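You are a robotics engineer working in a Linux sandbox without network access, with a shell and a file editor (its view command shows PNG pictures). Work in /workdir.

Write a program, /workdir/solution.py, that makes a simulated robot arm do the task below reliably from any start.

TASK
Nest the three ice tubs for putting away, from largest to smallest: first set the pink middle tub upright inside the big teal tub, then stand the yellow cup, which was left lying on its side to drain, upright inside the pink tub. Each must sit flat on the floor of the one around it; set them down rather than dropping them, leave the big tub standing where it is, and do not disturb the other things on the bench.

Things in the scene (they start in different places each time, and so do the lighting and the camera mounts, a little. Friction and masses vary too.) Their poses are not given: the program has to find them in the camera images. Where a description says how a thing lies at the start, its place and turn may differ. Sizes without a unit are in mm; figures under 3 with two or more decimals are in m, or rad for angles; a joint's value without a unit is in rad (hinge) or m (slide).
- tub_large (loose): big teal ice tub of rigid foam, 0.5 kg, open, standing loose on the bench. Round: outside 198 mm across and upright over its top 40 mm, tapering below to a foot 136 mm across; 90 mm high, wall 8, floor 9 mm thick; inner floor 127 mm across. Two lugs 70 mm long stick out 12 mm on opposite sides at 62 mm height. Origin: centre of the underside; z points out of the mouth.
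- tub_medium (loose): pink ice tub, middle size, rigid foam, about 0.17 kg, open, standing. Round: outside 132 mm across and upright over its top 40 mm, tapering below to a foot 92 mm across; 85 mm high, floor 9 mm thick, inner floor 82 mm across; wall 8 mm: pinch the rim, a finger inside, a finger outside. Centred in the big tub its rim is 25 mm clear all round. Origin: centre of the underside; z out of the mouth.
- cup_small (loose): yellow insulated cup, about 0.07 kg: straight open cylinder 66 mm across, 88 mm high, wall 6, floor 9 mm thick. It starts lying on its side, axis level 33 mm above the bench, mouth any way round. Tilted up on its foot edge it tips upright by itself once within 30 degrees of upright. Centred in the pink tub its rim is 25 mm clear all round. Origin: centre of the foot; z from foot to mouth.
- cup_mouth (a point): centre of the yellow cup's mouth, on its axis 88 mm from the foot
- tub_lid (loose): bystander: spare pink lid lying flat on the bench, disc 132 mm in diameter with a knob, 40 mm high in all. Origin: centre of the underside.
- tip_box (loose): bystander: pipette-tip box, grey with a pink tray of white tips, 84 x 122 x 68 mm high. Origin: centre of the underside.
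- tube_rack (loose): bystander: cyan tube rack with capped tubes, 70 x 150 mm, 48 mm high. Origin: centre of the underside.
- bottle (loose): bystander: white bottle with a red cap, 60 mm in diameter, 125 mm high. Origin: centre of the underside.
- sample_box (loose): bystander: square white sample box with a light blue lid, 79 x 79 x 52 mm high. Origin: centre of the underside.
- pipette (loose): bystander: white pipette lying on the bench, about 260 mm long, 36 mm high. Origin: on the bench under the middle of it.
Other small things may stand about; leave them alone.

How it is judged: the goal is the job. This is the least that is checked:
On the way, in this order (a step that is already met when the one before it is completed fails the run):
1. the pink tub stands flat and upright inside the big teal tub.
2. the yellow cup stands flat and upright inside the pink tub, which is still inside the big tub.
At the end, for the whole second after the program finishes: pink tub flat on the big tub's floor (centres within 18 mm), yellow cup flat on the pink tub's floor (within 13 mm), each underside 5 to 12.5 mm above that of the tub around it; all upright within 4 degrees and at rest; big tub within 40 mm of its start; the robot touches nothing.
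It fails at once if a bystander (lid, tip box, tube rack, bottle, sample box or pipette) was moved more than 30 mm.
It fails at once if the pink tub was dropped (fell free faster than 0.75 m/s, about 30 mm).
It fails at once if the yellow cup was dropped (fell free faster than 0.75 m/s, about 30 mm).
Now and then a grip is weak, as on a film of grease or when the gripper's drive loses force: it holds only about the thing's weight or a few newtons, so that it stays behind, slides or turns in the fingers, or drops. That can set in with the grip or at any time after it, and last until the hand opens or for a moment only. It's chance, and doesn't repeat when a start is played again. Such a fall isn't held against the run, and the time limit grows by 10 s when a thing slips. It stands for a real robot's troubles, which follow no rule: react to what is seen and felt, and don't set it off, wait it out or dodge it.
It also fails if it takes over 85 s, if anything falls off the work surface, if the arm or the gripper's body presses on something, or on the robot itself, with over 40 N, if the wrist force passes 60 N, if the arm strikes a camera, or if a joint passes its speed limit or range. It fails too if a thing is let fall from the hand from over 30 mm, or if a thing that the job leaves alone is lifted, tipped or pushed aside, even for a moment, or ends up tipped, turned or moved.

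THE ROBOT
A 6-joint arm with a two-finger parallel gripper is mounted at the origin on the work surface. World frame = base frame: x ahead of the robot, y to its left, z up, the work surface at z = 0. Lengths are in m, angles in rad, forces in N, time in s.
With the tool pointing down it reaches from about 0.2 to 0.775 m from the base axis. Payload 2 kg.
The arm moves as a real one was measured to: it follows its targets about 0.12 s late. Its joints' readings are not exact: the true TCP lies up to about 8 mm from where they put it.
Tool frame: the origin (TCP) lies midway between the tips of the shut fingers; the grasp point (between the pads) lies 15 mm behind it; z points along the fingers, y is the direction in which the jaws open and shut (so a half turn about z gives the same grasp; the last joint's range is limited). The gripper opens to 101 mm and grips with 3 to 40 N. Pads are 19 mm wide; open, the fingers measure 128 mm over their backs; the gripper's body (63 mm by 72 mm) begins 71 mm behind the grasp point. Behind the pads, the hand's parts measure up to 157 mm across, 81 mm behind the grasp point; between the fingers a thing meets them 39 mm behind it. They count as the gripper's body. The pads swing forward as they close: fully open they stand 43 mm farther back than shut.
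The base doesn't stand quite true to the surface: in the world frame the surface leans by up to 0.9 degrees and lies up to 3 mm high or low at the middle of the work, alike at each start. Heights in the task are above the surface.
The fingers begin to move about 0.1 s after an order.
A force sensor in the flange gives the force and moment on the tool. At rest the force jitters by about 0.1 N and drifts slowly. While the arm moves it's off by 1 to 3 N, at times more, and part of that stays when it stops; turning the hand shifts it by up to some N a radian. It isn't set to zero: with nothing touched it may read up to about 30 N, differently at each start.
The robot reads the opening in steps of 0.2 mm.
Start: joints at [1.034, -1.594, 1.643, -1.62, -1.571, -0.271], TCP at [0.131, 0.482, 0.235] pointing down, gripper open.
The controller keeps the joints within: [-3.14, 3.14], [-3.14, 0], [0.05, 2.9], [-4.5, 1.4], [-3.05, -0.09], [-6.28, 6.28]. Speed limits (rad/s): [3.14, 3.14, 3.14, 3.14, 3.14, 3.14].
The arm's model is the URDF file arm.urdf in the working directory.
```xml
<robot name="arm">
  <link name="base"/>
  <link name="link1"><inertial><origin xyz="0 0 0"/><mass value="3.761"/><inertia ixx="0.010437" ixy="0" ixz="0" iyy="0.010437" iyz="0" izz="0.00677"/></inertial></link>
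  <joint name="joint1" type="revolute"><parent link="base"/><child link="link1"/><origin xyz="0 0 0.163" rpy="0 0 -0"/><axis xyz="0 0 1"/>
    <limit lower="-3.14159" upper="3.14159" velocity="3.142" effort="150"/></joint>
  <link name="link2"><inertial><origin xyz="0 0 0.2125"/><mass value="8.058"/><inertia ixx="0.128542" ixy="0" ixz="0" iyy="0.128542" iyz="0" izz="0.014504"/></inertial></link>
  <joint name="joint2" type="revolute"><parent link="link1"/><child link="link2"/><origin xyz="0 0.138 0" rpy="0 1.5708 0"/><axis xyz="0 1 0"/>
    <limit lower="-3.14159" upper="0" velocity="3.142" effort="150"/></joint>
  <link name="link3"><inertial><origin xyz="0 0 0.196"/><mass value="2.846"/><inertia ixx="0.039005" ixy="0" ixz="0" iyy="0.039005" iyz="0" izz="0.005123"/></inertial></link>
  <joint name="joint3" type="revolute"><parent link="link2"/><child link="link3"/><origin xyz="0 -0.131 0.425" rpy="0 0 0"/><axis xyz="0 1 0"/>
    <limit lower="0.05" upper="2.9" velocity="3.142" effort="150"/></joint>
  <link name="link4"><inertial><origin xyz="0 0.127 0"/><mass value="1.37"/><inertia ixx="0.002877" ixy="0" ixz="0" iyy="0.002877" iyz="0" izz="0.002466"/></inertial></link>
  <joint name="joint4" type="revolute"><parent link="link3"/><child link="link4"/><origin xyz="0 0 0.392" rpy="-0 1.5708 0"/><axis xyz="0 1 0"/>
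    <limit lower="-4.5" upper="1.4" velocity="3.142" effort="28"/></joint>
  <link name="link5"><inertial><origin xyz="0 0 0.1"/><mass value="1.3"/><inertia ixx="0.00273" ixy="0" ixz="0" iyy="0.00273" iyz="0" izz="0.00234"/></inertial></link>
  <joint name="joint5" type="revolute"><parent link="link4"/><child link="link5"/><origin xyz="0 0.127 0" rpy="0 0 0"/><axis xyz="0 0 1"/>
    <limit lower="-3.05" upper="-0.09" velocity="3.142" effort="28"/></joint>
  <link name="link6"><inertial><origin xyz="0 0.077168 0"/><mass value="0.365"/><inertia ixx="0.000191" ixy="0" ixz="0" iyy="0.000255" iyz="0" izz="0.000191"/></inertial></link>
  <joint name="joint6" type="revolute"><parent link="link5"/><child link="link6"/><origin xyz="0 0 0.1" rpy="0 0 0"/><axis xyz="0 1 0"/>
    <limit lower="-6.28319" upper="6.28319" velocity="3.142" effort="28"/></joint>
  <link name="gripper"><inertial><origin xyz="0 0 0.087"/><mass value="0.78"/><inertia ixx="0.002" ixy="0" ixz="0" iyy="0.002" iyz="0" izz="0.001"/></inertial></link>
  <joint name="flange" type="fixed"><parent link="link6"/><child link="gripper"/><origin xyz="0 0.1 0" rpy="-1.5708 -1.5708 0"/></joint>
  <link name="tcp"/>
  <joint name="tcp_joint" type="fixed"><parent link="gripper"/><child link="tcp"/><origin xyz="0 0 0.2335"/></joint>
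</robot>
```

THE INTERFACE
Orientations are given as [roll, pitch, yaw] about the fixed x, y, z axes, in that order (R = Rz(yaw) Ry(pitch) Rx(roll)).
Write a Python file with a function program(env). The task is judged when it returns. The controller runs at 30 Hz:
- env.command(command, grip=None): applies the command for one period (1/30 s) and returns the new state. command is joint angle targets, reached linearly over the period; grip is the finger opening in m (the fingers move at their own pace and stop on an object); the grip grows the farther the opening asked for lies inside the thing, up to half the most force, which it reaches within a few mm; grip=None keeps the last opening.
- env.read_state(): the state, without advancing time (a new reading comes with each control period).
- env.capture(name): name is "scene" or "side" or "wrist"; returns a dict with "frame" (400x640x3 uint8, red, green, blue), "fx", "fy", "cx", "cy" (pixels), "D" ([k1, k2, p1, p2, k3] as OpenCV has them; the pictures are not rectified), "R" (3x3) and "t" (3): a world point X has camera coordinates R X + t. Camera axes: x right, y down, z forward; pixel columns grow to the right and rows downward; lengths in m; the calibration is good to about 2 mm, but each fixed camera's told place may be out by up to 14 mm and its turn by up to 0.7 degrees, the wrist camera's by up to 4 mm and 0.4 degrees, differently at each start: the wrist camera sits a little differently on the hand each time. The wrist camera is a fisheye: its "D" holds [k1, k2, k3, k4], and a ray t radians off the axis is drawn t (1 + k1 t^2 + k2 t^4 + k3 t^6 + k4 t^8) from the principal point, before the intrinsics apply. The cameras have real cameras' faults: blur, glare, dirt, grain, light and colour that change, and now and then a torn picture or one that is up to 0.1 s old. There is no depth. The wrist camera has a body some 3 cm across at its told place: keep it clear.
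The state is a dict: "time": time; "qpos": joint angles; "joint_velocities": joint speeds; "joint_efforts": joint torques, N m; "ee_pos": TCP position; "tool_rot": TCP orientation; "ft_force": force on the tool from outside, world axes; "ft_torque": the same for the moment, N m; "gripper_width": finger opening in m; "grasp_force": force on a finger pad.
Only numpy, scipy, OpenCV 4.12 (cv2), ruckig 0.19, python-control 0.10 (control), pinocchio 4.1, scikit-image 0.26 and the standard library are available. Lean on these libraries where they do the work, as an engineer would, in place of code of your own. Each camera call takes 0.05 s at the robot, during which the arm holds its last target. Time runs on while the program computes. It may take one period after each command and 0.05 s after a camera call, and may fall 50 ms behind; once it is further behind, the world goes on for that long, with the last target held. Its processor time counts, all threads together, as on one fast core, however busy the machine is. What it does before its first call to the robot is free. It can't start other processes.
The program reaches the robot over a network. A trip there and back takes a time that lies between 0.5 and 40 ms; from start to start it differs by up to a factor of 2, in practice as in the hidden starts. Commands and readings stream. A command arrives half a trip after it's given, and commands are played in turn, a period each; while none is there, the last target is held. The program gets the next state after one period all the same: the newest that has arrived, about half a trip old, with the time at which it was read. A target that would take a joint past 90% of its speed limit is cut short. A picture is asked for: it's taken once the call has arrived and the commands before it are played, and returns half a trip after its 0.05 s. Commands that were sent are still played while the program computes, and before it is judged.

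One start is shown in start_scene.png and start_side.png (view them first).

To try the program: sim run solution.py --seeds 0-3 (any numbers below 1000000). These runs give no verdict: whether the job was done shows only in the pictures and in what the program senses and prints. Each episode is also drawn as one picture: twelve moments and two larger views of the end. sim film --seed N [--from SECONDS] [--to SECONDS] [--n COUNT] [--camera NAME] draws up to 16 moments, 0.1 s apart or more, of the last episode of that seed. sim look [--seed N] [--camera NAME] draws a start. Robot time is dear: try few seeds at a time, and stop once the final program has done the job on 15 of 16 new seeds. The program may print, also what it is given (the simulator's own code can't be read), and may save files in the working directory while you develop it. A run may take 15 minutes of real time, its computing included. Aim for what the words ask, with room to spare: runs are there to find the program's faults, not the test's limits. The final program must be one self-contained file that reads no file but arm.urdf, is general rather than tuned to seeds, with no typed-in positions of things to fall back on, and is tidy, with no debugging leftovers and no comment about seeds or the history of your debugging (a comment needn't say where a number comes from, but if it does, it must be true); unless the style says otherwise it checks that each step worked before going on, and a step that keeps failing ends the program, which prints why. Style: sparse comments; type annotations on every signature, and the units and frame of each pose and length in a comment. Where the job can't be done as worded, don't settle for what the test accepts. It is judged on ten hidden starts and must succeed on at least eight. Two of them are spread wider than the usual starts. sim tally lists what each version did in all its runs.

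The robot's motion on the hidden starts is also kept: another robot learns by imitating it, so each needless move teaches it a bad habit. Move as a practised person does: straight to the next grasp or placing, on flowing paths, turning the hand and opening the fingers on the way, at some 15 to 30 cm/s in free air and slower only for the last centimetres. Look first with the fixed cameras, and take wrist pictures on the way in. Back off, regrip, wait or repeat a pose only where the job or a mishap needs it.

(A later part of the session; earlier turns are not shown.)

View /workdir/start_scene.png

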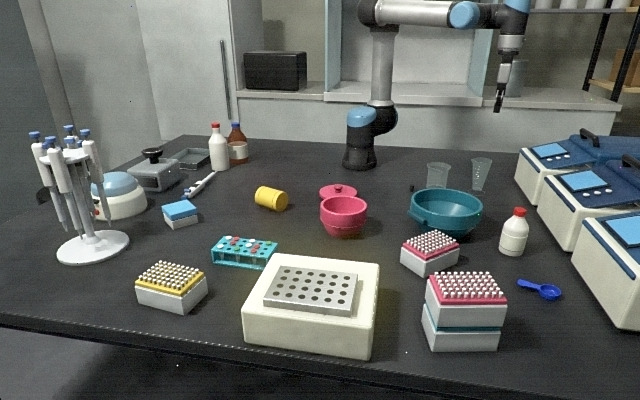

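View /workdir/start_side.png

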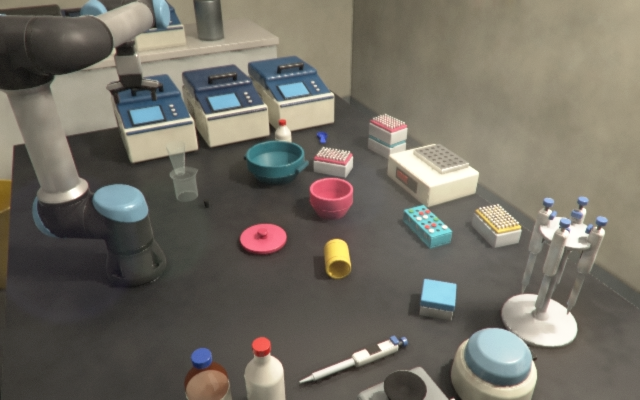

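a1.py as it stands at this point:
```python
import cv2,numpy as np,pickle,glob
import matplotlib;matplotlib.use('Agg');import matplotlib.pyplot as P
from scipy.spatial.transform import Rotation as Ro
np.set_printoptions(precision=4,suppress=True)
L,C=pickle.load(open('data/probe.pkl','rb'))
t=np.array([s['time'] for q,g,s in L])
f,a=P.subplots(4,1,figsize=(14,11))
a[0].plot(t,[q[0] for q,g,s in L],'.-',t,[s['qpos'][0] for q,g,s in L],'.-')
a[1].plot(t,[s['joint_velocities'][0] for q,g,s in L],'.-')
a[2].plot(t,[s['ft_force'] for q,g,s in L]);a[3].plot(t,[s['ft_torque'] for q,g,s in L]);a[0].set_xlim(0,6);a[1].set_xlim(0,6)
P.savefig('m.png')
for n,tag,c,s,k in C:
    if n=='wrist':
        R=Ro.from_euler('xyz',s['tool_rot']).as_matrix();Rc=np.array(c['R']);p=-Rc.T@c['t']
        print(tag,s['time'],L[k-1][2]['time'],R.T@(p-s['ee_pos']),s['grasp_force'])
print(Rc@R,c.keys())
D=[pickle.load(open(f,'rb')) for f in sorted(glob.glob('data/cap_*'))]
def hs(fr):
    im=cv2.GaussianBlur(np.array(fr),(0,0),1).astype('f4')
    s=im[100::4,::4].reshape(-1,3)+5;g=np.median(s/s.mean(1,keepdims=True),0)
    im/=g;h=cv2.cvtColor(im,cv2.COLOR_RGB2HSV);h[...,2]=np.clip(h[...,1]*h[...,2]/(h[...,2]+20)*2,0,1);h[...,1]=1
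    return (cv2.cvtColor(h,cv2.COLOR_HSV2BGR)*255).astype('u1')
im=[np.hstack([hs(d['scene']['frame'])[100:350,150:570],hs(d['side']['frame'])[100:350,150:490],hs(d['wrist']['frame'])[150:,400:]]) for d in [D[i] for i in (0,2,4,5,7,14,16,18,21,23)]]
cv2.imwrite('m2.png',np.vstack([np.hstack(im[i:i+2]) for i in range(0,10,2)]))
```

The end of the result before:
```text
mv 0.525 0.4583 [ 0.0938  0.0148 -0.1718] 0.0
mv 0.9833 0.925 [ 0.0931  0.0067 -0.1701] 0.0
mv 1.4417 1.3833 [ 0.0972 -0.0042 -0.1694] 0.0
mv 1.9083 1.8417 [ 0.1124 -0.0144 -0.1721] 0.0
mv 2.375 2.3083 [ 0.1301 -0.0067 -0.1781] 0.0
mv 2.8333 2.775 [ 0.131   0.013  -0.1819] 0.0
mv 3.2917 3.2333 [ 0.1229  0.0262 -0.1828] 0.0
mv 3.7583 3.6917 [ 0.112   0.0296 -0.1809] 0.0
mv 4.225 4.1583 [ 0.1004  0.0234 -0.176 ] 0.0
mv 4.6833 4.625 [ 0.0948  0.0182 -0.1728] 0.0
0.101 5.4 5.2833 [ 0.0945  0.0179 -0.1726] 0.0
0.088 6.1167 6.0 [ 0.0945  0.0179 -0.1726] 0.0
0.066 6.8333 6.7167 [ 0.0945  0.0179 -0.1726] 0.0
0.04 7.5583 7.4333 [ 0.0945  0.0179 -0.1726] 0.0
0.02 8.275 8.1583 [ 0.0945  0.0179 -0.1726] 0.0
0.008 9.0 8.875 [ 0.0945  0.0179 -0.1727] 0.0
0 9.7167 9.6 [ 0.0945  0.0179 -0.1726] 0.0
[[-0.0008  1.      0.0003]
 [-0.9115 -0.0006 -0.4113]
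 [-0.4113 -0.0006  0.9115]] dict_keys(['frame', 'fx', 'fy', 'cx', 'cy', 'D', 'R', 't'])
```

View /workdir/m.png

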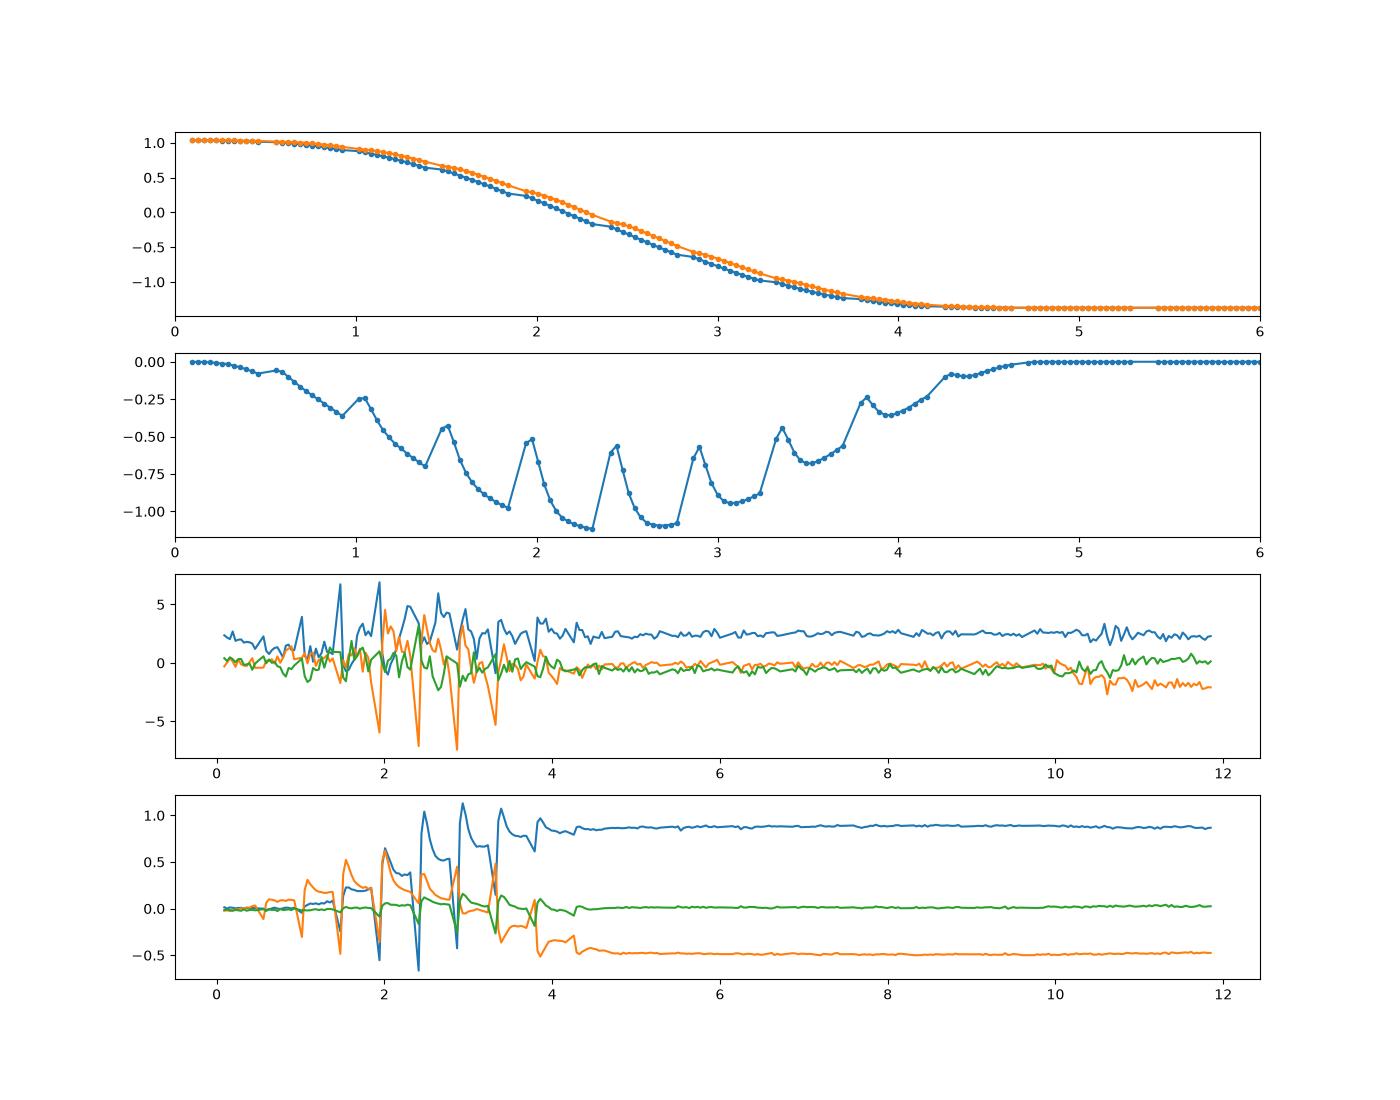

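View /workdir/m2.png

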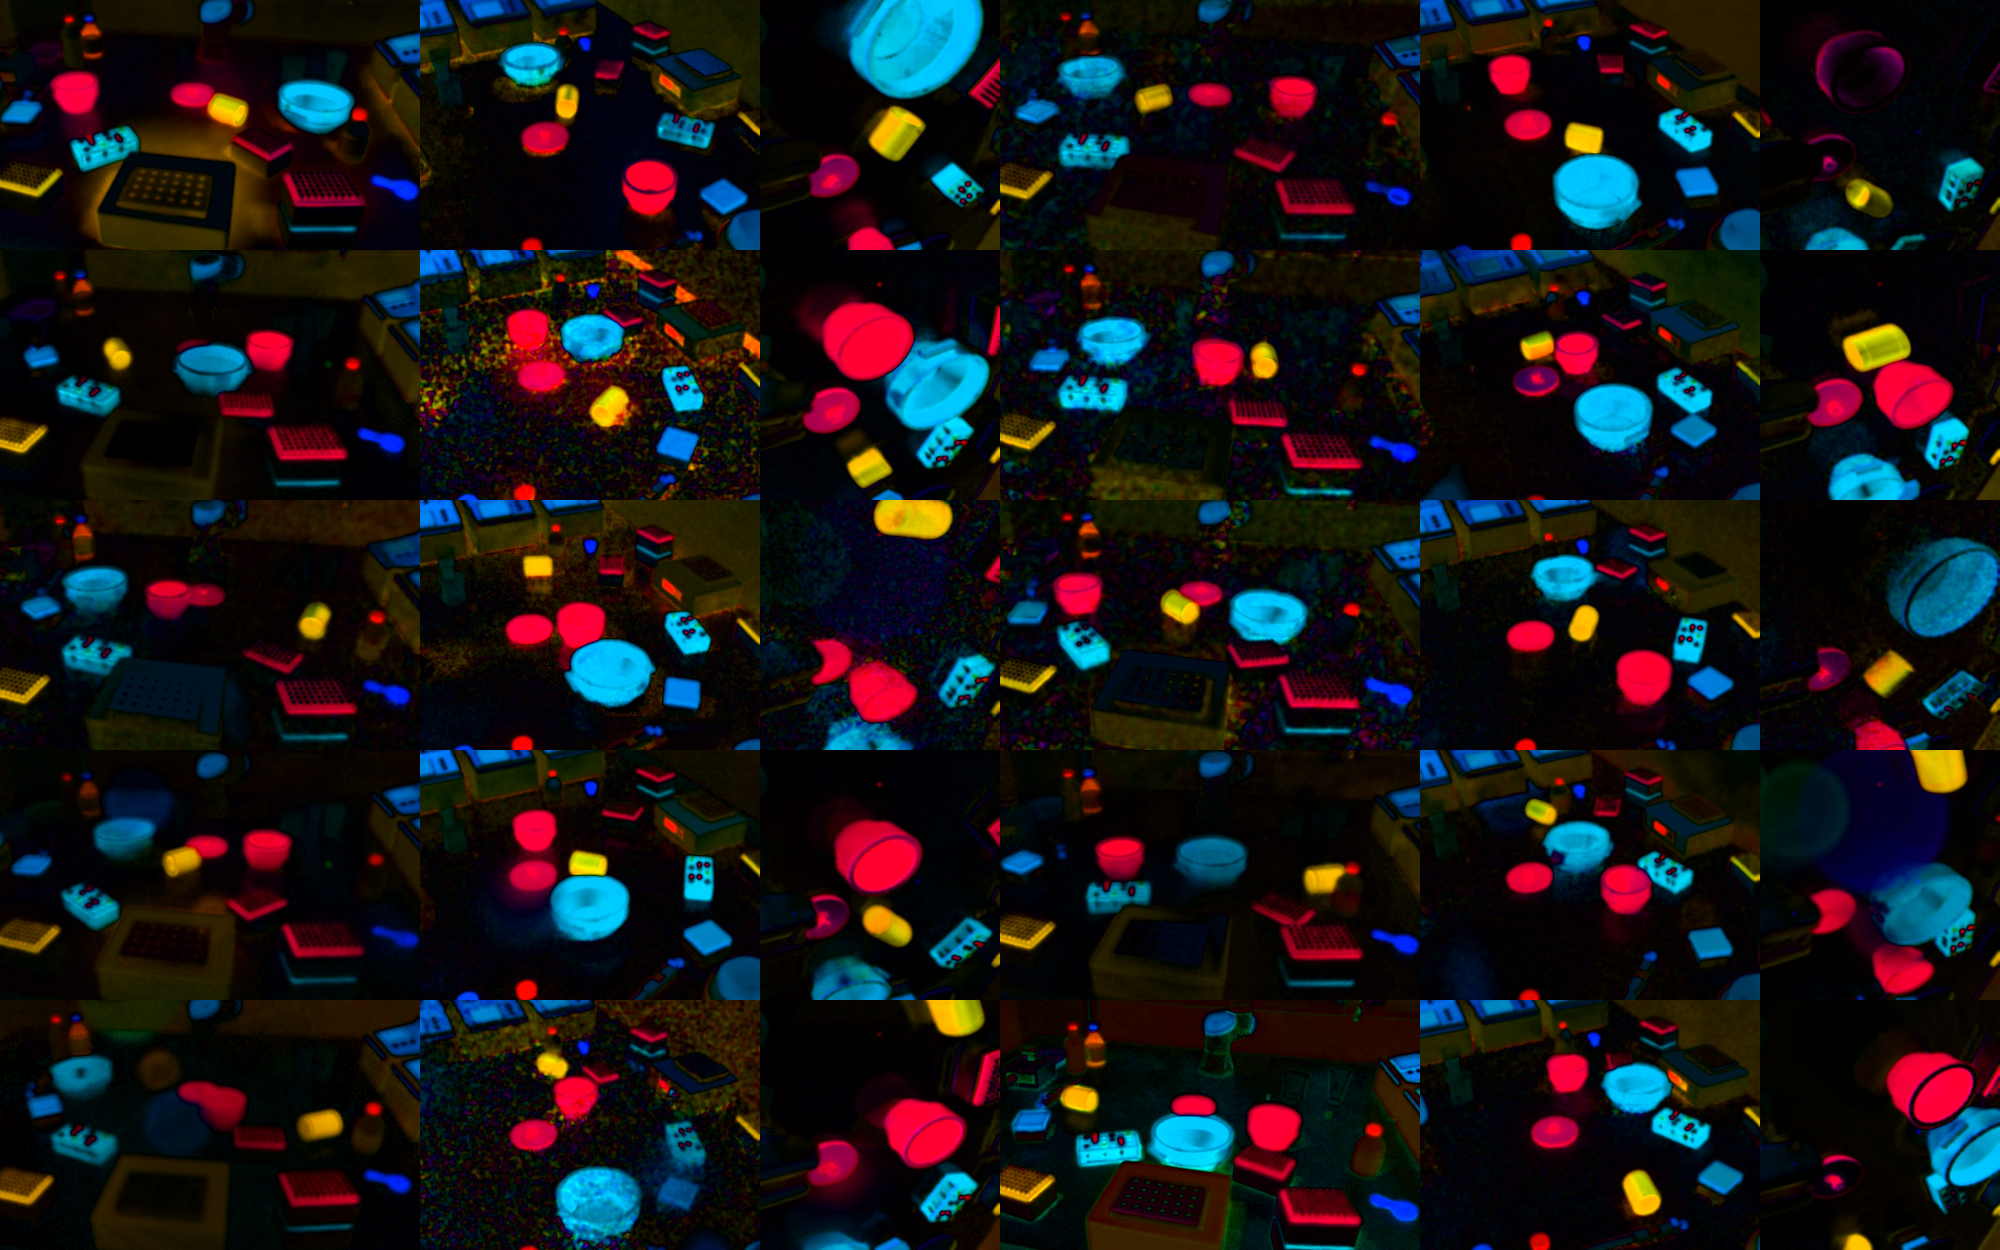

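```bash
cd /workdir; mkdir -p src; cat > src/p1.py <<'E'
"""Nest the pink tub in the teal tub, then stand the yellow cup in the pink tub.

Lengths are in m, angles in rad, forces in N and times in s. Points, directions
and poses are in the world (base) frame unless a comment names another frame.
"""
import itertools
from collections.abc import Callable, Iterator
from typing import Any, NamedTuple

import cv2
import numpy as np
import pinocchio as pin
import ruckig
from scipy import ndimage
from scipy.spatial.transform import Rotation

Array = np.ndarray

PERIOD = 1 / 30
UP = np.array([0.0, 0.0, 1.0])


class Mishap(Exception):
    """A step went wrong; it may be tried again."""


class Shape(NamedTuple):
    """An open body of revolution."""
    name: str
    profile: tuple[tuple[float, float], ...]  # outer (radius, height) from foot to mouth, m, own frame
    wall: float  # m
    hues: tuple[float, float]  # degrees
    lying_tilt: float  # rad between axis and vertical when it rests on its side

    @property
    def radius(self) -> float:
        return self.profile[-1][0]

    @property
    def height(self) -> float:
        return self.profile[-1][1]


class Pose(NamedTuple):
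    centre: Array  # m, on the axis halfway between foot and mouth
    axis: Array  # unit vector from foot to mouth

    def moved(self, motion: pin.SE3) -> "Pose":
        return Pose(motion.act(self.centre), motion.rotation @ self.axis)


TEAL = Shape("teal tub", ((0.068, 0.0), (0.099, 0.050), (0.099, 0.090)), 0.008, (172, 204), 1.02)
PINK = Shape("pink tub", ((0.046, 0.0), (0.066, 0.045), (0.066, 0.085)), 0.008, (298, 362), 1.15)
CUP = Shape("yellow cup", ((0.033, 0.0), (0.033, 0.088)), 0.006, (36, 66), np.pi / 2)
SHAPES = (TEAL, PINK, CUP)
FLOOR = 0.009  # m, thickness of every floor
BOTTLE_CAP_HUES = (350, 375)  # degrees
BOTTLE_HEIGHT = 0.125  # m


# ---------------------------------------------------------------- geometry

def unit(v: Array) -> Array:
    return v / np.sqrt((v * v).sum(-1, keepdims=True) + 1e-18)


def wrap(angle: float) -> float:
    return (angle + np.pi) % (2 * np.pi) - np.pi


def angle_between(a: Array, b: Array) -> float:
    return float(np.arccos(np.clip(a @ b, -1, 1)))


def perpendiculars(axis: Array) -> Array:
    """Two unit vectors across the axis, as rows; the first is level."""
    first = unit(np.array([-axis[1], axis[0], 0.0]) if abs(axis[2]) < 1 - 1e-9 else np.array([1.0, 0.0, 0.0]))
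    return np.array([first, pin.skew(axis) @ first])


def spokes(axis: Array, count: int) -> Array:
    turn = np.arange(count) * 2 * np.pi / count
    return np.stack([np.cos(turn), np.sin(turn)], 1) @ perpendiculars(axis)


def rings(shape: Shape) -> Array:
    """The profile as (radius, height above the centre), m."""
    return np.array(shape.profile) - [0.0, shape.height / 2]


def rest_height(shape: Shape, axis: Array) -> Array:
    """Height (m) of the centre above the lowest point, for one axis or many."""
    radius, along = rings(shape).T
    rise = axis[..., 2:]
    return (radius * np.sqrt(np.maximum(1 - rise ** 2, 0)) - along * rise).max(-1)


def cylindrical(pose: Pose, points: Array) -> tuple[Array, Array]:
    """Distance from the axis and along it from the centre, m."""
    offset = points - pose.centre
    along = offset @ pose.axis
    return np.sqrt(np.maximum((offset ** 2).sum(-1) - along ** 2, 0)), along


def shell_distance(shape: Shape, pose: Pose, points: Array) -> Array:
    """Distance (m) from points to the wall or floor."""
    line = np.vstack([[0.0, -shape.height / 2], rings(shape) - [shape.wall / 2, 0.0]])
    line[:2, 1] += shape.wall / 2
    line[-1, 1] -= shape.wall / 2
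    offset = np.stack(cylindrical(pose, points), -1)[:, None] - line[:-1]
    step = np.diff(line, axis=0)
    share = np.clip((offset * step).sum(-1) / (step ** 2).sum(-1), 0, 1)
    return np.linalg.norm(offset - share[..., None] * step, axis=-1).min(1) - shape.wall / 2


def hides(shape: Shape, pose: Pose, points: Array, eye: Array) -> Array:
    """Whether the sight line from each point to the eye crosses the wall or floor."""
    reach = np.linspace(0.002, 0.2, 28)[:, None]  # m
    radial, along = cylindrical(pose, points[:, None] + unit(eye - points)[:, None] * reach)
    radius, height = rings(shape).T
    inside = (radial < np.interp(along, height, radius) + 0.002) & (along > height[0] - 0.002)
    below_rim = along < height[-1] + 0.002
    return ((inside[:, 1:] != inside[:, :-1]) & (below_rim[:, 1:] | below_rim[:, :-1])).any(1)


def pad_setback(opening: float) -> float:
    """How far (m) the fingertips stand behind the TCP at an opening (m); they swing on 55 mm links."""
    return 0.0549 - float(np.sqrt(0.055 ** 2 - (opening / 2 + 0.0032) ** 2))


def hand_parts(opening: float) -> list[Array]:
    """Corners (m, tool frame) of the convex parts of the hand: housing, pads and links."""
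    gap, tip = opening / 2, -pad_setback(opening)
    pad = [(gap, tip), (gap + 0.0135, tip), (gap + 0.0135, tip - 0.033), (gap, tip - 0.033)]
    link = [(gap + 0.003, tip - 0.035), (gap + 0.0135, tip - 0.027), (gap + 0.027, tip - 0.048),
            (gap + 0.025, tip - 0.058), (0.030, -0.110), (0.004, -0.084)]
    housing = [(-0.027, -0.094), (0.027, -0.094), (0.036, -0.120), (0.036, -0.160), (-0.036, -0.160),
               (-0.036, -0.120)]
    slabs = [(housing, 0.016, 1), (pad, 0.010, 1), (pad, 0.010, -1), (link, 0.011, 1), (link, 0.011, -1)]
    return [np.array([(x, side * y, z) for x in (-half, half) for y, z in outline])
            for outline, half, side in slabs]


# ---------------------------------------------------------------- vision

class View:
    """One picture with its calibration. Pixels are (column, row)."""

    def __init__(self, shot: dict[str, Any], fisheye: bool) -> None:
        self.fisheye = fisheye
        self.rotation = np.array(shot["R"], float)  # world to camera
        self.eye = -self.rotation.T @ np.array(shot["t"], float)  # m
        self.focal = np.array([shot["fx"], shot["fy"]])
        self.principal = np.array([shot["cx"], shot["cy"]])
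        self.distortion = np.array(shot["D"], float)
        self.image = cv2.GaussianBlur(np.asarray(shot["frame"], np.uint8), (5, 5), 0.8)
        self.covered = np.zeros(self.image.shape[:2], np.uint8)
        sparse = self.image[100::8, ::8].reshape(-1, 3) + 5.0
        cast = np.median(sparse / sparse.mean(1, keepdims=True), axis=0)
        balanced = cv2.transform(self.image, np.diag(cast.min() / cast))
        self.hue, saturation, value = cv2.split(cv2.cvtColor(balanced, cv2.COLOR_RGB2HSV_FULL))
        levels = np.arange(256, dtype=np.float32)
        chroma = saturation * cv2.LUT(value, levels / (levels + 25) / 255)
        self.vividness = np.clip((chroma - 0.07) / 0.2, 0, 1)
        self.tints: dict[tuple[float, float], Array] = {}

    def tint(self, hues: tuple[float, float]) -> Array:
        """How much each pixel shows the colour, from 0 to 1."""
        if hues not in self.tints:
            away = np.abs((np.arange(256) * 360 / 256 - np.mean(hues) + 180) % 360 - 180)
            table = np.clip(1 - (away - np.ptp(hues) / 2) / 8, 0, 1).astype(np.float32)
            self.tints[hues] = cv2.LUT(self.hue, table) * self.vividness
        return self.tints[hues]

    def project(self, points: Array) -> Array:
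        return self.project_local((points - self.eye) @ self.rotation.T)

    def project_local(self, points: Array) -> Array:
        """Pixels of points given in the camera frame, m."""
        x, y, z, k = points[..., 0], points[..., 1], points[..., 2], self.distortion
        across = np.hypot(x, y) + 1e-12
        if self.fisheye:
            t = np.arctan2(across, z)
            scale = t * np.polyval([*k[3::-1], 1], t * t) / across
        else:
            scale = np.polyval([k[4], k[1], k[0], 1], (across / z) ** 2) / z
        return points[..., :2] * scale[..., None] * self.focal + self.principal

    def cover(self, parts: list[Array]) -> None:
        """Mark the pixels behind convex parts (corners in the camera frame, m)."""
        for corners in parts:
            hull = cv2.convexHull(self.project_local(corners).astype(np.int32))
            cv2.fillConvexPoly(self.covered, hull, 1)
            cv2.polylines(self.covered, [hull], True, 1, 16)


def sample(image: Array, pixels: Array, outside: float = 0.0) -> Array:
    grid = pixels.reshape(len(pixels), -1, 2).astype(np.float32)
    values = cv2.remap(image, grid, None, cv2.INTER_LINEAR, borderValue=outside)
    return values.reshape(pixels.shape[:-1] + image.shape[2:])


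def silhouette_scorer(view: View, shape: Shape) -> Callable[[Array, Array], Array]:
    """Rates many poses (centres in m, axes) by how well the shape's colour fills their outline."""
    own = view.tint(shape.hues) * (1 - view.covered)
    in_front = sum(view.tint(other.hues) for other in SHAPES if other != shape)
    filling = own + 0.5 * np.maximum(in_front, view.covered) - 0.5
    radius, along = rings(shape).T

    def score(centres: Array, axes: Array) -> Array:
        sight = centres.mean(0) - view.eye
        lean = min(shape.radius / np.linalg.norm(sight), 0.9)
        outward = np.sqrt(1 - lean ** 2) * spokes(unit(sight), 14) - lean * unit(sight)
        axial = (axes @ outward.T)[..., None]
        across = np.sqrt(np.maximum(1 - axial ** 2, 1e-9))
        ring = (axial * along + across * radius).argmax(-1)[..., None]
        radial = (outward - axial * axes[:, None]) / across
        corners = view.project(centres[:, None] + along[ring] * axes[:, None] + radius[ring] * radial)
        corners = corners.astype(np.float32)
        middle = corners.mean(1, keepdims=True)
        rays = np.concatenate([corners, (corners + np.roll(corners, 1, 1)) / 2], 1) - middle
        inner = sum(weight * sample(filling, middle + share * rays).mean(1)
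                    for share, weight in ((0.35, 0.2), (0.7, 0.3), (0.92, 0.5)))
        outer = sum(sample(own, middle + share * rays).mean(1) for share in (1.1, 1.25))
        return inner - 0.25 * outer

    return score


def search(shape: Shape, views: list[View], centres: Array, axes: Array, shift: Array, turn: Array,
           rounds: int = 4) -> tuple[Pose, float]:
    """Best silhouette match, bred from first guesses by random steps along (m) and about (rad) x, y, z."""
    rng = np.random.default_rng(0)
    scorers = [silhouette_scorer(view, shape) for view in views]
    for scale in [*np.geomspace(1, 0.25, rounds - 1), 0.0]:
        scores = sum(score(centres, axes) for score in scorers) / len(views)
        parents = np.repeat(np.argsort(-scores)[:12], 12)
        steps = scale * rng.standard_normal((2, len(parents), 3))
        steps[:, ::12] = 0
        centres = centres[parents] + steps[0] * shift
        axes = Rotation.from_rotvec(steps[1] * turn).apply(axes[parents])
    return Pose(centres[0], axes[0]), float(scores.max())


def search_near(shape: Shape, views: list[View], guess: Pose, shift: Array, turn: Array) -> tuple[Pose, float]:
    """Search about a guess that is uncertain along (m) and about (rad) x, y, z."""
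    steps = np.random.default_rng(1).standard_normal((2, 200, 3))
    steps[:, 0] = 0
    axes = Rotation.from_rotvec(steps[1] * turn).apply(guess.axis)
    return search(shape, views, guess.centre + steps[0] * shift, axes, 0.35 * shift, 0.35 * turn)


def model_edges(shape: Shape, pose: Pose, eye: Array) -> tuple[Array, Array, Array]:
    """Points (m) on the outline and the rim as seen from the eye, their tangents, and which are outline."""
    line = rings(shape)
    radial = spokes(pose.axis, 56)
    around = radial @ pin.skew(pose.axis).T
    slopes = unit(np.diff(line, axis=0))
    normals = np.vstack([[0.0, -1.0], slopes[:, ::-1] * [1, -1], [0.0, 1.0]])
    groups = []
    for i, (radius, along) in enumerate(line):
        points = pose.centre + along * pose.axis + radius * radial
        below, above = (((eye - points) * (out * radial + up * pose.axis)).sum(1) > 0
                        for out, up in normals[i:i + 2])
        groups.append((points[below != above], around[below != above], True))
        if i == len(line) - 1 and unit(eye - points.mean(0)) @ pose.axis > 0.3:
            groups.append((points[below], around[below], False))
            groups.append((points - shape.wall * radial, around, False))
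    eye_radial, eye_along = cylindrical(pose, eye)
    toward = unit(eye - pose.centre - eye_along * pose.axis)
    sideways = pin.skew(pose.axis) @ toward
    for start, end, (out, up) in zip(line[:-1], line[1:], normals[1:-1]):
        cosine = (start[0] - up / out * (eye_along - start[1])) / max(eye_radial, 1e-6)
        for side in (-1, 1) if abs(cosine) < 1 else ():
            basis = np.array([cosine * toward + side * np.sqrt(1 - cosine ** 2) * sideways, pose.axis])
            points = pose.centre + np.linspace(start, end, int((end - start)[1] / 0.005))[1:-1] @ basis
            groups.append((points, np.tile(unit((end - start) @ basis), (len(points), 1)), True))
    return (np.vstack([g[0] for g in groups]), np.vstack([g[1] for g in groups]),
            np.concatenate([np.full(len(g[0]), g[2]) for g in groups]))


def edge_profiles(view: View, shape: Shape, pose: Pose, others: dict[Shape, Pose],
                  span: int) -> tuple[Array, Array]:
    """Edge strength within span pixels across each visible model edge, and how many pixels that
    edge moves per m of shift and rad of turn of the pose."""
    points, tangents, outline = model_edges(shape, pose, view.eye)
    visible = sample(view.covered, view.project(points), outside=1) == 0
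    for other, other_pose in others.items():
        visible &= ~hides(other, other_pose, points, view.eye)
    if visible.sum() < 15:
        raise Mishap(f"the {shape.name} is hidden")
    points, tangents, outline = points[visible], tangents[visible], outline[visible]
    pixels = view.project(points)
    flow = (view.project(points[:, None] + 1e-4 * np.eye(3)) - pixels[:, None]) / 1e-4
    along = unit(np.einsum("nij,ni->nj", flow, tangents))
    across = along[:, ::-1] * [1, -1]
    across *= np.sign((across * (pixels - view.project(pose.centre))).sum(1, keepdims=True))
    gain = np.einsum("nij,nj->ni", flow, across)
    strip = (pixels[:, None, None] + np.array([-1.5, 0, 1.5])[:, None, None] * along[:, None, None]
             + np.arange(-span, span + 1)[:, None] * across[:, None, None])
    colour = np.sqrt(sample(view.image, strip).mean(1) + 10)
    strength = np.linalg.norm(np.gradient(colour, axis=1), axis=2)
    strength /= strength.max(1, keepdims=True) + 0.25
    beyond = ndimage.shift(sample(view.tint(shape.hues), strip[:, 1]), (0, -4), order=0, mode="nearest")
    strength *= np.where(outline[:, None], 1 - 0.5 * beyond, 0.7)
    return strength, np.hstack([gain, np.cross(points - pose.centre, gain)])


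def fit_edges(view: View, shape: Shape, pose: Pose, others: dict[Shape, Pose], prior: Pose,
              spread: Array) -> tuple[Pose, float]:
    """Pose that lays the model's edges on the picture's, and the share of them found there.
    spread is how far it may lie from the prior along (m) and about (rad) x, y, z."""
    span = 12
    offsets = np.arange(-span, span + 1)
    strength, jacobian = edge_profiles(view, shape, pose, others, span)
    shifts = np.mgrid[-4:5, -4:5, -4:5].reshape(3, -1).T * np.minimum(spread[:3] / 2, 0.0018)
    columns = np.clip(np.rint(shifts @ jacobian[:, :3].T).astype(int) + span, 0, 2 * span)
    votes = ndimage.gaussian_filter1d(strength, 0.8)[np.arange(len(strength)), columns].sum(1)
    pose = Pose(pose.centre + shifts[votes.argmax()], pose.axis)
    for tolerances in ((3.0, 2.5, 2.0, 1.5), (1.5, 1.2, 1.0)):  # pixels
        strength, jacobian = edge_profiles(view, shape, pose, others, span)
        left, middle, right = strength[:, :-2], strength[:, 1:-1], strength[:, 2:]
        peaks = middle * ((middle > left) & (middle >= right))
        places = offsets[1:-1] + np.clip(0.5 * (right - left) / np.maximum(2 * middle - left - right, 1e-6), -1, 1)
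        astray = np.concatenate([pose.centre - prior.centre, np.cross(prior.axis, pose.axis)])
        step, rows = np.zeros(6), np.arange(len(peaks))
        for tolerance in tolerances:
            match = peaks * np.exp(-0.5 * ((places - (jacobian @ step)[:, None]) / tolerance) ** 2)
            best = match.argmax(1)
            weighted = jacobian.T * match[rows, best] * 0.3
            step = np.linalg.solve(weighted @ jacobian + np.diag(spread ** -2.0),
                                   weighted @ places[rows, best] - astray / spread ** 2)
        pose = Pose(pose.centre + step[:3], pin.exp3(step[3:]) @ pose.axis)
    return pose, float((match.max(1) > 0.15).mean())


def mouth_evidence(view: View, pose: Pose) -> float:
    """Positive if the cup's mouth is where the pose has it: a foot is evenly lit, a mouth is not."""
    end = np.sign((view.eye - pose.centre) @ pose.axis)
    middle = pose.centre + end * CUP.height / 2 * pose.axis
    facing = end * unit(view.eye - middle) @ pose.axis
    radii = np.array([0.007, 0.014, 0.020, 0.025])  # m
    pixels = view.project(middle + radii[:, None, None] * spokes(pose.axis, 20))
    seen = (sample(view.tint(CUP.hues), pixels) > 0.3) & (sample(view.covered, pixels, outside=1) == 0)
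    if facing < 0.2 or seen.mean() < 0.6:
        return 0.0
    shade = sample(view.image, pixels)[seen].sum(1) + 30.0
    unevenness = np.ptp(np.percentile(shade, [10, 90])) / np.median(shade)
    narrow_side = facing * 2 * CUP.radius * view.focal[0] / np.linalg.norm(view.eye - middle)  # pixels
    view.debug = (round(float(end)), round(float(unevenness), 2), round(float(narrow_side)))
    return float(end * np.clip(np.log(unevenness / 0.14 + 1e-3), -1, 1) * np.clip((narrow_side - 5) / 10, 0, 2))


def colour_spots(views: list[View], hues: tuple[float, float], height: float, radius: float,
                 count: int) -> list[tuple[Array, float]]:
    """Points (m) within reach at a height (m) where the views show a blob of that colour and radius (m)."""
    x, y = np.mgrid[-0.1:0.95:0.01, -0.85:0.85:0.01]
    grid = np.stack([x, y, np.full_like(x, height)], -1)
    score = ((np.hypot(x, y) > 0.18) & (np.hypot(x, y) < 0.92)).astype(float)
    for view in views:
        size = int(1.6 * radius * view.focal[0] / np.linalg.norm(grid.mean((0, 1)) - view.eye)) | 1
        blob = cv2.blur(view.tint(hues), (size, size)) - cv2.blur(view.tint(hues), (3 * size, 3 * size))
        score *= np.maximum(ndimage.maximum_filter(sample(blob, view.project(grid)), 3), 0) + 0.03
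    score = ndimage.gaussian_filter(score, 1.0)
    peaks = np.flatnonzero((score == ndimage.maximum_filter(score, 7)) & (score > 0))
    return [(grid.reshape(-1, 3)[i], float(score.flat[i])) for i in peaks[np.argsort(-score.flat[peaks])[:count]]]


def find_on_bench(views: list[View], shape: Shape, tilt: float) -> tuple[Pose, list[Array]]:
    """Pose of a shape resting at a tilt (rad), and its centre (m) as each view alone has it."""
    axis = np.array([np.sin(tilt), 0.0, np.cos(tilt)])
    shift, turn = np.array([0.02, 0.02, 0.0]), UP * (1.0 if tilt else 0.0)
    spots = colour_spots(views, shape.hues, float(rest_height(shape, axis)), shape.radius, 3)
    trials = [[search_near(shape, [view], Pose(spot, axis), shift, turn) for view in views]
              for spot, strength in spots if strength > 0.25 * spots[0][1]]
    fits = max(trials, key=lambda fits: sum(score for _, score in fits))
    if max(score for _, score in fits) < 0.1:
        raise Mishap(f"the {shape.name} is not to be seen")
    centres = [pose.centre for pose, _ in fits]
    weights = [(np.eye(2) - np.outer(*[unit(pose.centre - view.eye)[:2]] * 2)) * max(score, 0.02)
               for (pose, score), view in zip(fits, views)]
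    place = np.linalg.solve(sum(weights), sum(w @ c[:2] for w, c in zip(weights, centres)))
    return Pose(np.append(place, centres[0][2]), max(fits, key=lambda fit: fit[1])[0].axis), centres
E
cat > t1.py <<'E'
exec(open('src/p1.py').read())
import pickle,glob,time
cv2.setNumThreads(1)
np.set_printoptions(precision=3,suppress=True,linewidth=200)
D=[pickle.load(open(f,'rb')) for f in sorted(glob.glob('data/cap_*'))]
out=[]
def crop(v,fr,sh,p,S=110):
    c=v.project(p.centre);h=(sh.radius+.035)*v.focal[0]/np.linalg.norm(p.centre-v.eye);k=S/2/h
    im=cv2.warpAffine(np.array(fr)[:,:,::-1].copy(),np.array([[k,0,S/2-k*c[0]],[0,k,S/2-k*c[1]]]),(S,S),flags=cv2.INTER_CUBIC)
    P,T,O=model_edges(sh,p,v.eye)
    for u in ((v.project(P)-c)*k+S/2)[::2]:cv2.circle(im,tuple(np.rint(u).astype(int).tolist()),0,(255,255,255) if sh!=CUP else (255,0,0),-1)
    return im
for i,d in enumerate(D):
    t=time.process_time()
    V=[View(d[n],False) for n in('scene','side')];row=[];s=''
    R={sh:find_on_bench(V,sh,sh.lying_tilt if sh==CUP else 0) for sh in SHAPES}
    b=colour_spots(V,BOTTLE_CAP_HUES,.118,.015,2)
    t=time.process_time()-t
    for sh,(p,cs) in R.items():
        s+=f'{p.centre[:2]} d{np.linalg.norm(cs[0]-cs[1])*1e3:.0f} '
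        for v,c,n in zip(V,cs,('scene','side')):
            q=Pose(c,p.axis)
            if sh==CUP:
                q,sup=fit_edges(v,sh,q,{},q,np.array([.005,.005,.001,.01,.01,.2]));v.debug=None;s+=f'{mouth_evidence(v,q):.2f} {v.debug} '
            row.append(crop(v,d[n]['frame'],sh,q))
    gap=np.linalg.norm(R[CUP][0].centre[:2]-R[TEAL][0].centre[:2])
    print(i,s,f'{gap:.3f}',[(x[:2],round(y,2)) for x,y in b],f'{t:.2f}');out.append(np.hstack(row))
cv2.imwrite('m.png',np.vstack([np.hstack(out[i:i+3]) for i in range(0,24,3)]))
d=D[0];V=[View(d[n],False) for n in('scene','side')]
def tri(px):
    A=0;B=0
    for v,u in zip(V,px):
        r=unit(v.rotation.T@np.r_[(np.array(u)-v.principal)/v.focal,1]);M=np.eye(3)-np.outer(r,r);A=A+M;B=B+M@v.eye
    return np.linalg.solve(A,B)
print(tri([(150+293,120+39),(150+30,90+93)]),tri([(150+338,120+34),(150+21,90+66)]))
E
OMP_NUM_THREADS=1 python t1.py 2>&1
```

View /workdir/m.png

```text
0 [0.513 0.342] d22 [ 0.527 -0.393] d7 [0.536 0.097] d30 0.54 (1, 0.45, 10) -0.78 (-1, 0.25, 18)  0.246 [(array([0.67, 0.42]), 0.32), (array([ 0.17, -0.5 ]), 0.16)] 0.07
1 [ 0.512 -0.075] d13 [0.561 0.292] d26 [ 0.353 -0.313] d9 -0.30 (1, 0.11, 16) -1.28 (-1, 0.57, 18)  0.286 [(array([0.69, 0.47]), 0.26), (array([ 0.06, -0.5 ]), 0.15)] 0.07
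2 [ 0.399 -0.367] d36 [0.408 0.304] d36 [ 0.48  -0.125] d31 -0.05 (1, 0.12, 9) 0.06 (1, 0.25, 6)  0.254 [(array([0.63, 0.51]), 0.3), (array([ 0.05, -0.51]), 0.15)] 0.06
3 [0.519 0.353] d37 [ 0.571 -0.235] d28 [ 0.586 -0.087] d23 0.34 (1, 0.19, 15) 0.00 None  0.445 [(array([0.64, 0.46]), 0.38), (array([ 0.78, -0.12]), 0.15)] 0.07
4 [0.584 0.091] d21 [0.418 0.252] d30 [ 0.493 -0.228] d16 -0.32 (1, 0.11, 18) -1.17 (-1, 0.96, 17)  0.331 [(array([0.62, 0.45]), 0.37), (array([0.45, 0.2 ]), 0.13)] 0.05
5 [ 0.482 -0.271] d34 [0.547 0.076] d28 [0.462 0.205] d27 1.39 (1, 0.53, 19) -0.05 (-1, 0.17, 8)  0.476 [(array([0.63, 0.44]), 0.31), (array([ 0.08, -0.53]), 0.17)] 0.05
6 [ 0.604 -0.261] d34 [0.367 0.401] d2 [0.631 0.032] d15 -0.90 (1, 0.07, 19) 0.00 None  0.295 [(array([0.62, 0.44]), 0.38), (array([ 0.07, -0.51]), 0.23)] 0.05
7 [ 0.488 -0.296] d29 [ 0.514 -0.053] d37 [0.533 0.376] d29 -0.17 (1, 0.12, 19) 0.00 None  0.674 [(array([0.65, 0.49]), 0.34), (array([ 0.09, -0.51]), 0.23)] 0.05
8 [0.556 0.002] d40 [ 0.352 -0.271] d44 [0.432 0.174] d52 -0.05 (1, 0.12, 8) -0.23 (1, 0.1, 13)  0.213 [(array([0.61, 0.41]), 0.27), (array([ 0.08, -0.53]), 0.26)] 0.04
9 [ 0.466 -0.331] d21 [0.366 0.243] d29 [0.578 0.005] d22 -0.49 (1, 0.08, 13) -1.33 (-1, 0.39, 18)  0.355 [(array([0.65, 0.45]), 0.39), (array([ 0.16, -0.5 ]), 0.2)] 0.06
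10 [0.455 0.082] d54 [ 0.476 -0.382] d40 [0.4   0.368] d35 0.00 None 1.08 (1, 0.53, 16)  0.292 [(array([0.62, 0.47]), 0.23), (array([ 0.07, -0.51]), 0.12)] 0.06
11 [ 0.458 -0.164] d19 [0.468 0.345] d34 [ 0.639 -0.089] d16 0.69 (1, 0.42, 12) -0.07 (-1, 0.15, 18)  0.196 [(array([0.63, 0.46]), 0.33), (array([ 0.08, -0.5 ]), 0.24)] 0.06
12 [ 0.602 -0.258] d26 [0.515 0.388] d53 [0.656 0.073] d37 1.12 (1, 0.28, 21) -0.16 (-1, 0.46, 7)  0.336 [(array([ 0.16, -0.49]), 0.2), (array([0.69, 0.5 ]), 0.16)] 0.05
13 [ 0.485 -0.145] d4 [0.428 0.203] d15 [0.555 0.108] d8 0.00 None 0.10 (1, 0.15, 16)  0.263 [(array([0.65, 0.47]), 0.38), (array([ 0.07, -0.51]), 0.22)] 0.05
14 [0.577 0.223] d15 [ 0.546 -0.351] d22 [ 0.532 -0.032] d30 0.09 (1, 0.15, 15) -1.30 (-1, 0.4, 18)  0.259 [(array([0.6 , 0.42]), 0.37), (array([ 0.05, -0.52]), 0.15)] 0.05
15 [ 0.532 -0.04 ] d12 [ 0.558 -0.279] d16 [0.556 0.269] d23 -0.45 (1, 0.1, 19) -0.47 (-1, 0.32, 11)  0.311 [(array([0.62, 0.42]), 0.32), (array([ 0.08, -0.51]), 0.13)] 0.06
16 [ 0.439 -0.24 ] d47 [0.463 0.228] d17 [ 0.539 -0.024] d35 0.60 (1, 0.58, 11) 0.05 (1, 0.25, 6)  0.238 [(array([0.64, 0.48]), 0.36), (array([ 0.17, -0.49]), 0.13)] 0.06
17 [0.584 0.016] d15 [ 0.38  -0.385] d18 [0.425 0.19 ] d31 0.53 (1, 0.26, 14) 0.19 (1, 0.27, 8)  0.236 [(array([0.64, 0.46]), 0.39), (array([ 0.07, -0.52]), 0.21)] 0.05
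18 [0.574 0.089] d39 [ 0.588 -0.189] d20 [0.571 0.388] d35 0.84 (1, 0.33, 15) -0.08 (1, 0.12, 11)  0.299 [(array([0.68, 0.43]), 0.25), (array([ 0.17, -0.48]), 0.22)] 0.05
19 [0.484 0.407] d32 [ 0.373 -0.363] d15 [0.513 0.029] d20 1.04 (1, 0.92, 15) 0.00 None  0.378 [(array([0.64, 0.47]), 0.33), (array([ 0.05, -0.51]), 0.19)] 0.06
20 [0.544 0.097] d12 [ 0.423 -0.288] d12 [0.452 0.338] d23 0.00 None -1.16 (-1, 0.82, 17)  0.258 [(array([0.67, 0.43]), 0.33), (array([ 0.06, -0.53]), 0.11)] 0.06
21 [ 0.384 -0.386] d15 [0.556 0.092] d19 [0.593 0.37 ] d30 -0.75 (1, 0.04, 12) -0.22 (1, 0.1, 11)  0.785 [(array([0.64, 0.47]), 0.35), (array([ 0.04, -0.52]), 0.16)] 0.05
22 [ 0.371 -0.349] d6 [ 0.689 -0.027] d35 [0.452 0.312] d20 -1.35 (1, 0.05, 18) -0.18 (-1, 0.43, 7)  0.666 [(array([0.66, 0.5 ]), 0.33), (array([ 0.8 , -0.05]), 0.26)] 0.06
23 [0.692 0.029] d14 [0.542 0.237] d24 [ 0.472 -0.386] d28 -0.06 (1, 0.13, 11) -1.29 (-1, 0.56, 18)  0.469 [(array([0.62, 0.47]), 0.28), (array([ 0.04, -0.52]), 0.13)] 0.06
[0.218 0.298 0.071] [0.229 0.442 0.101]
```

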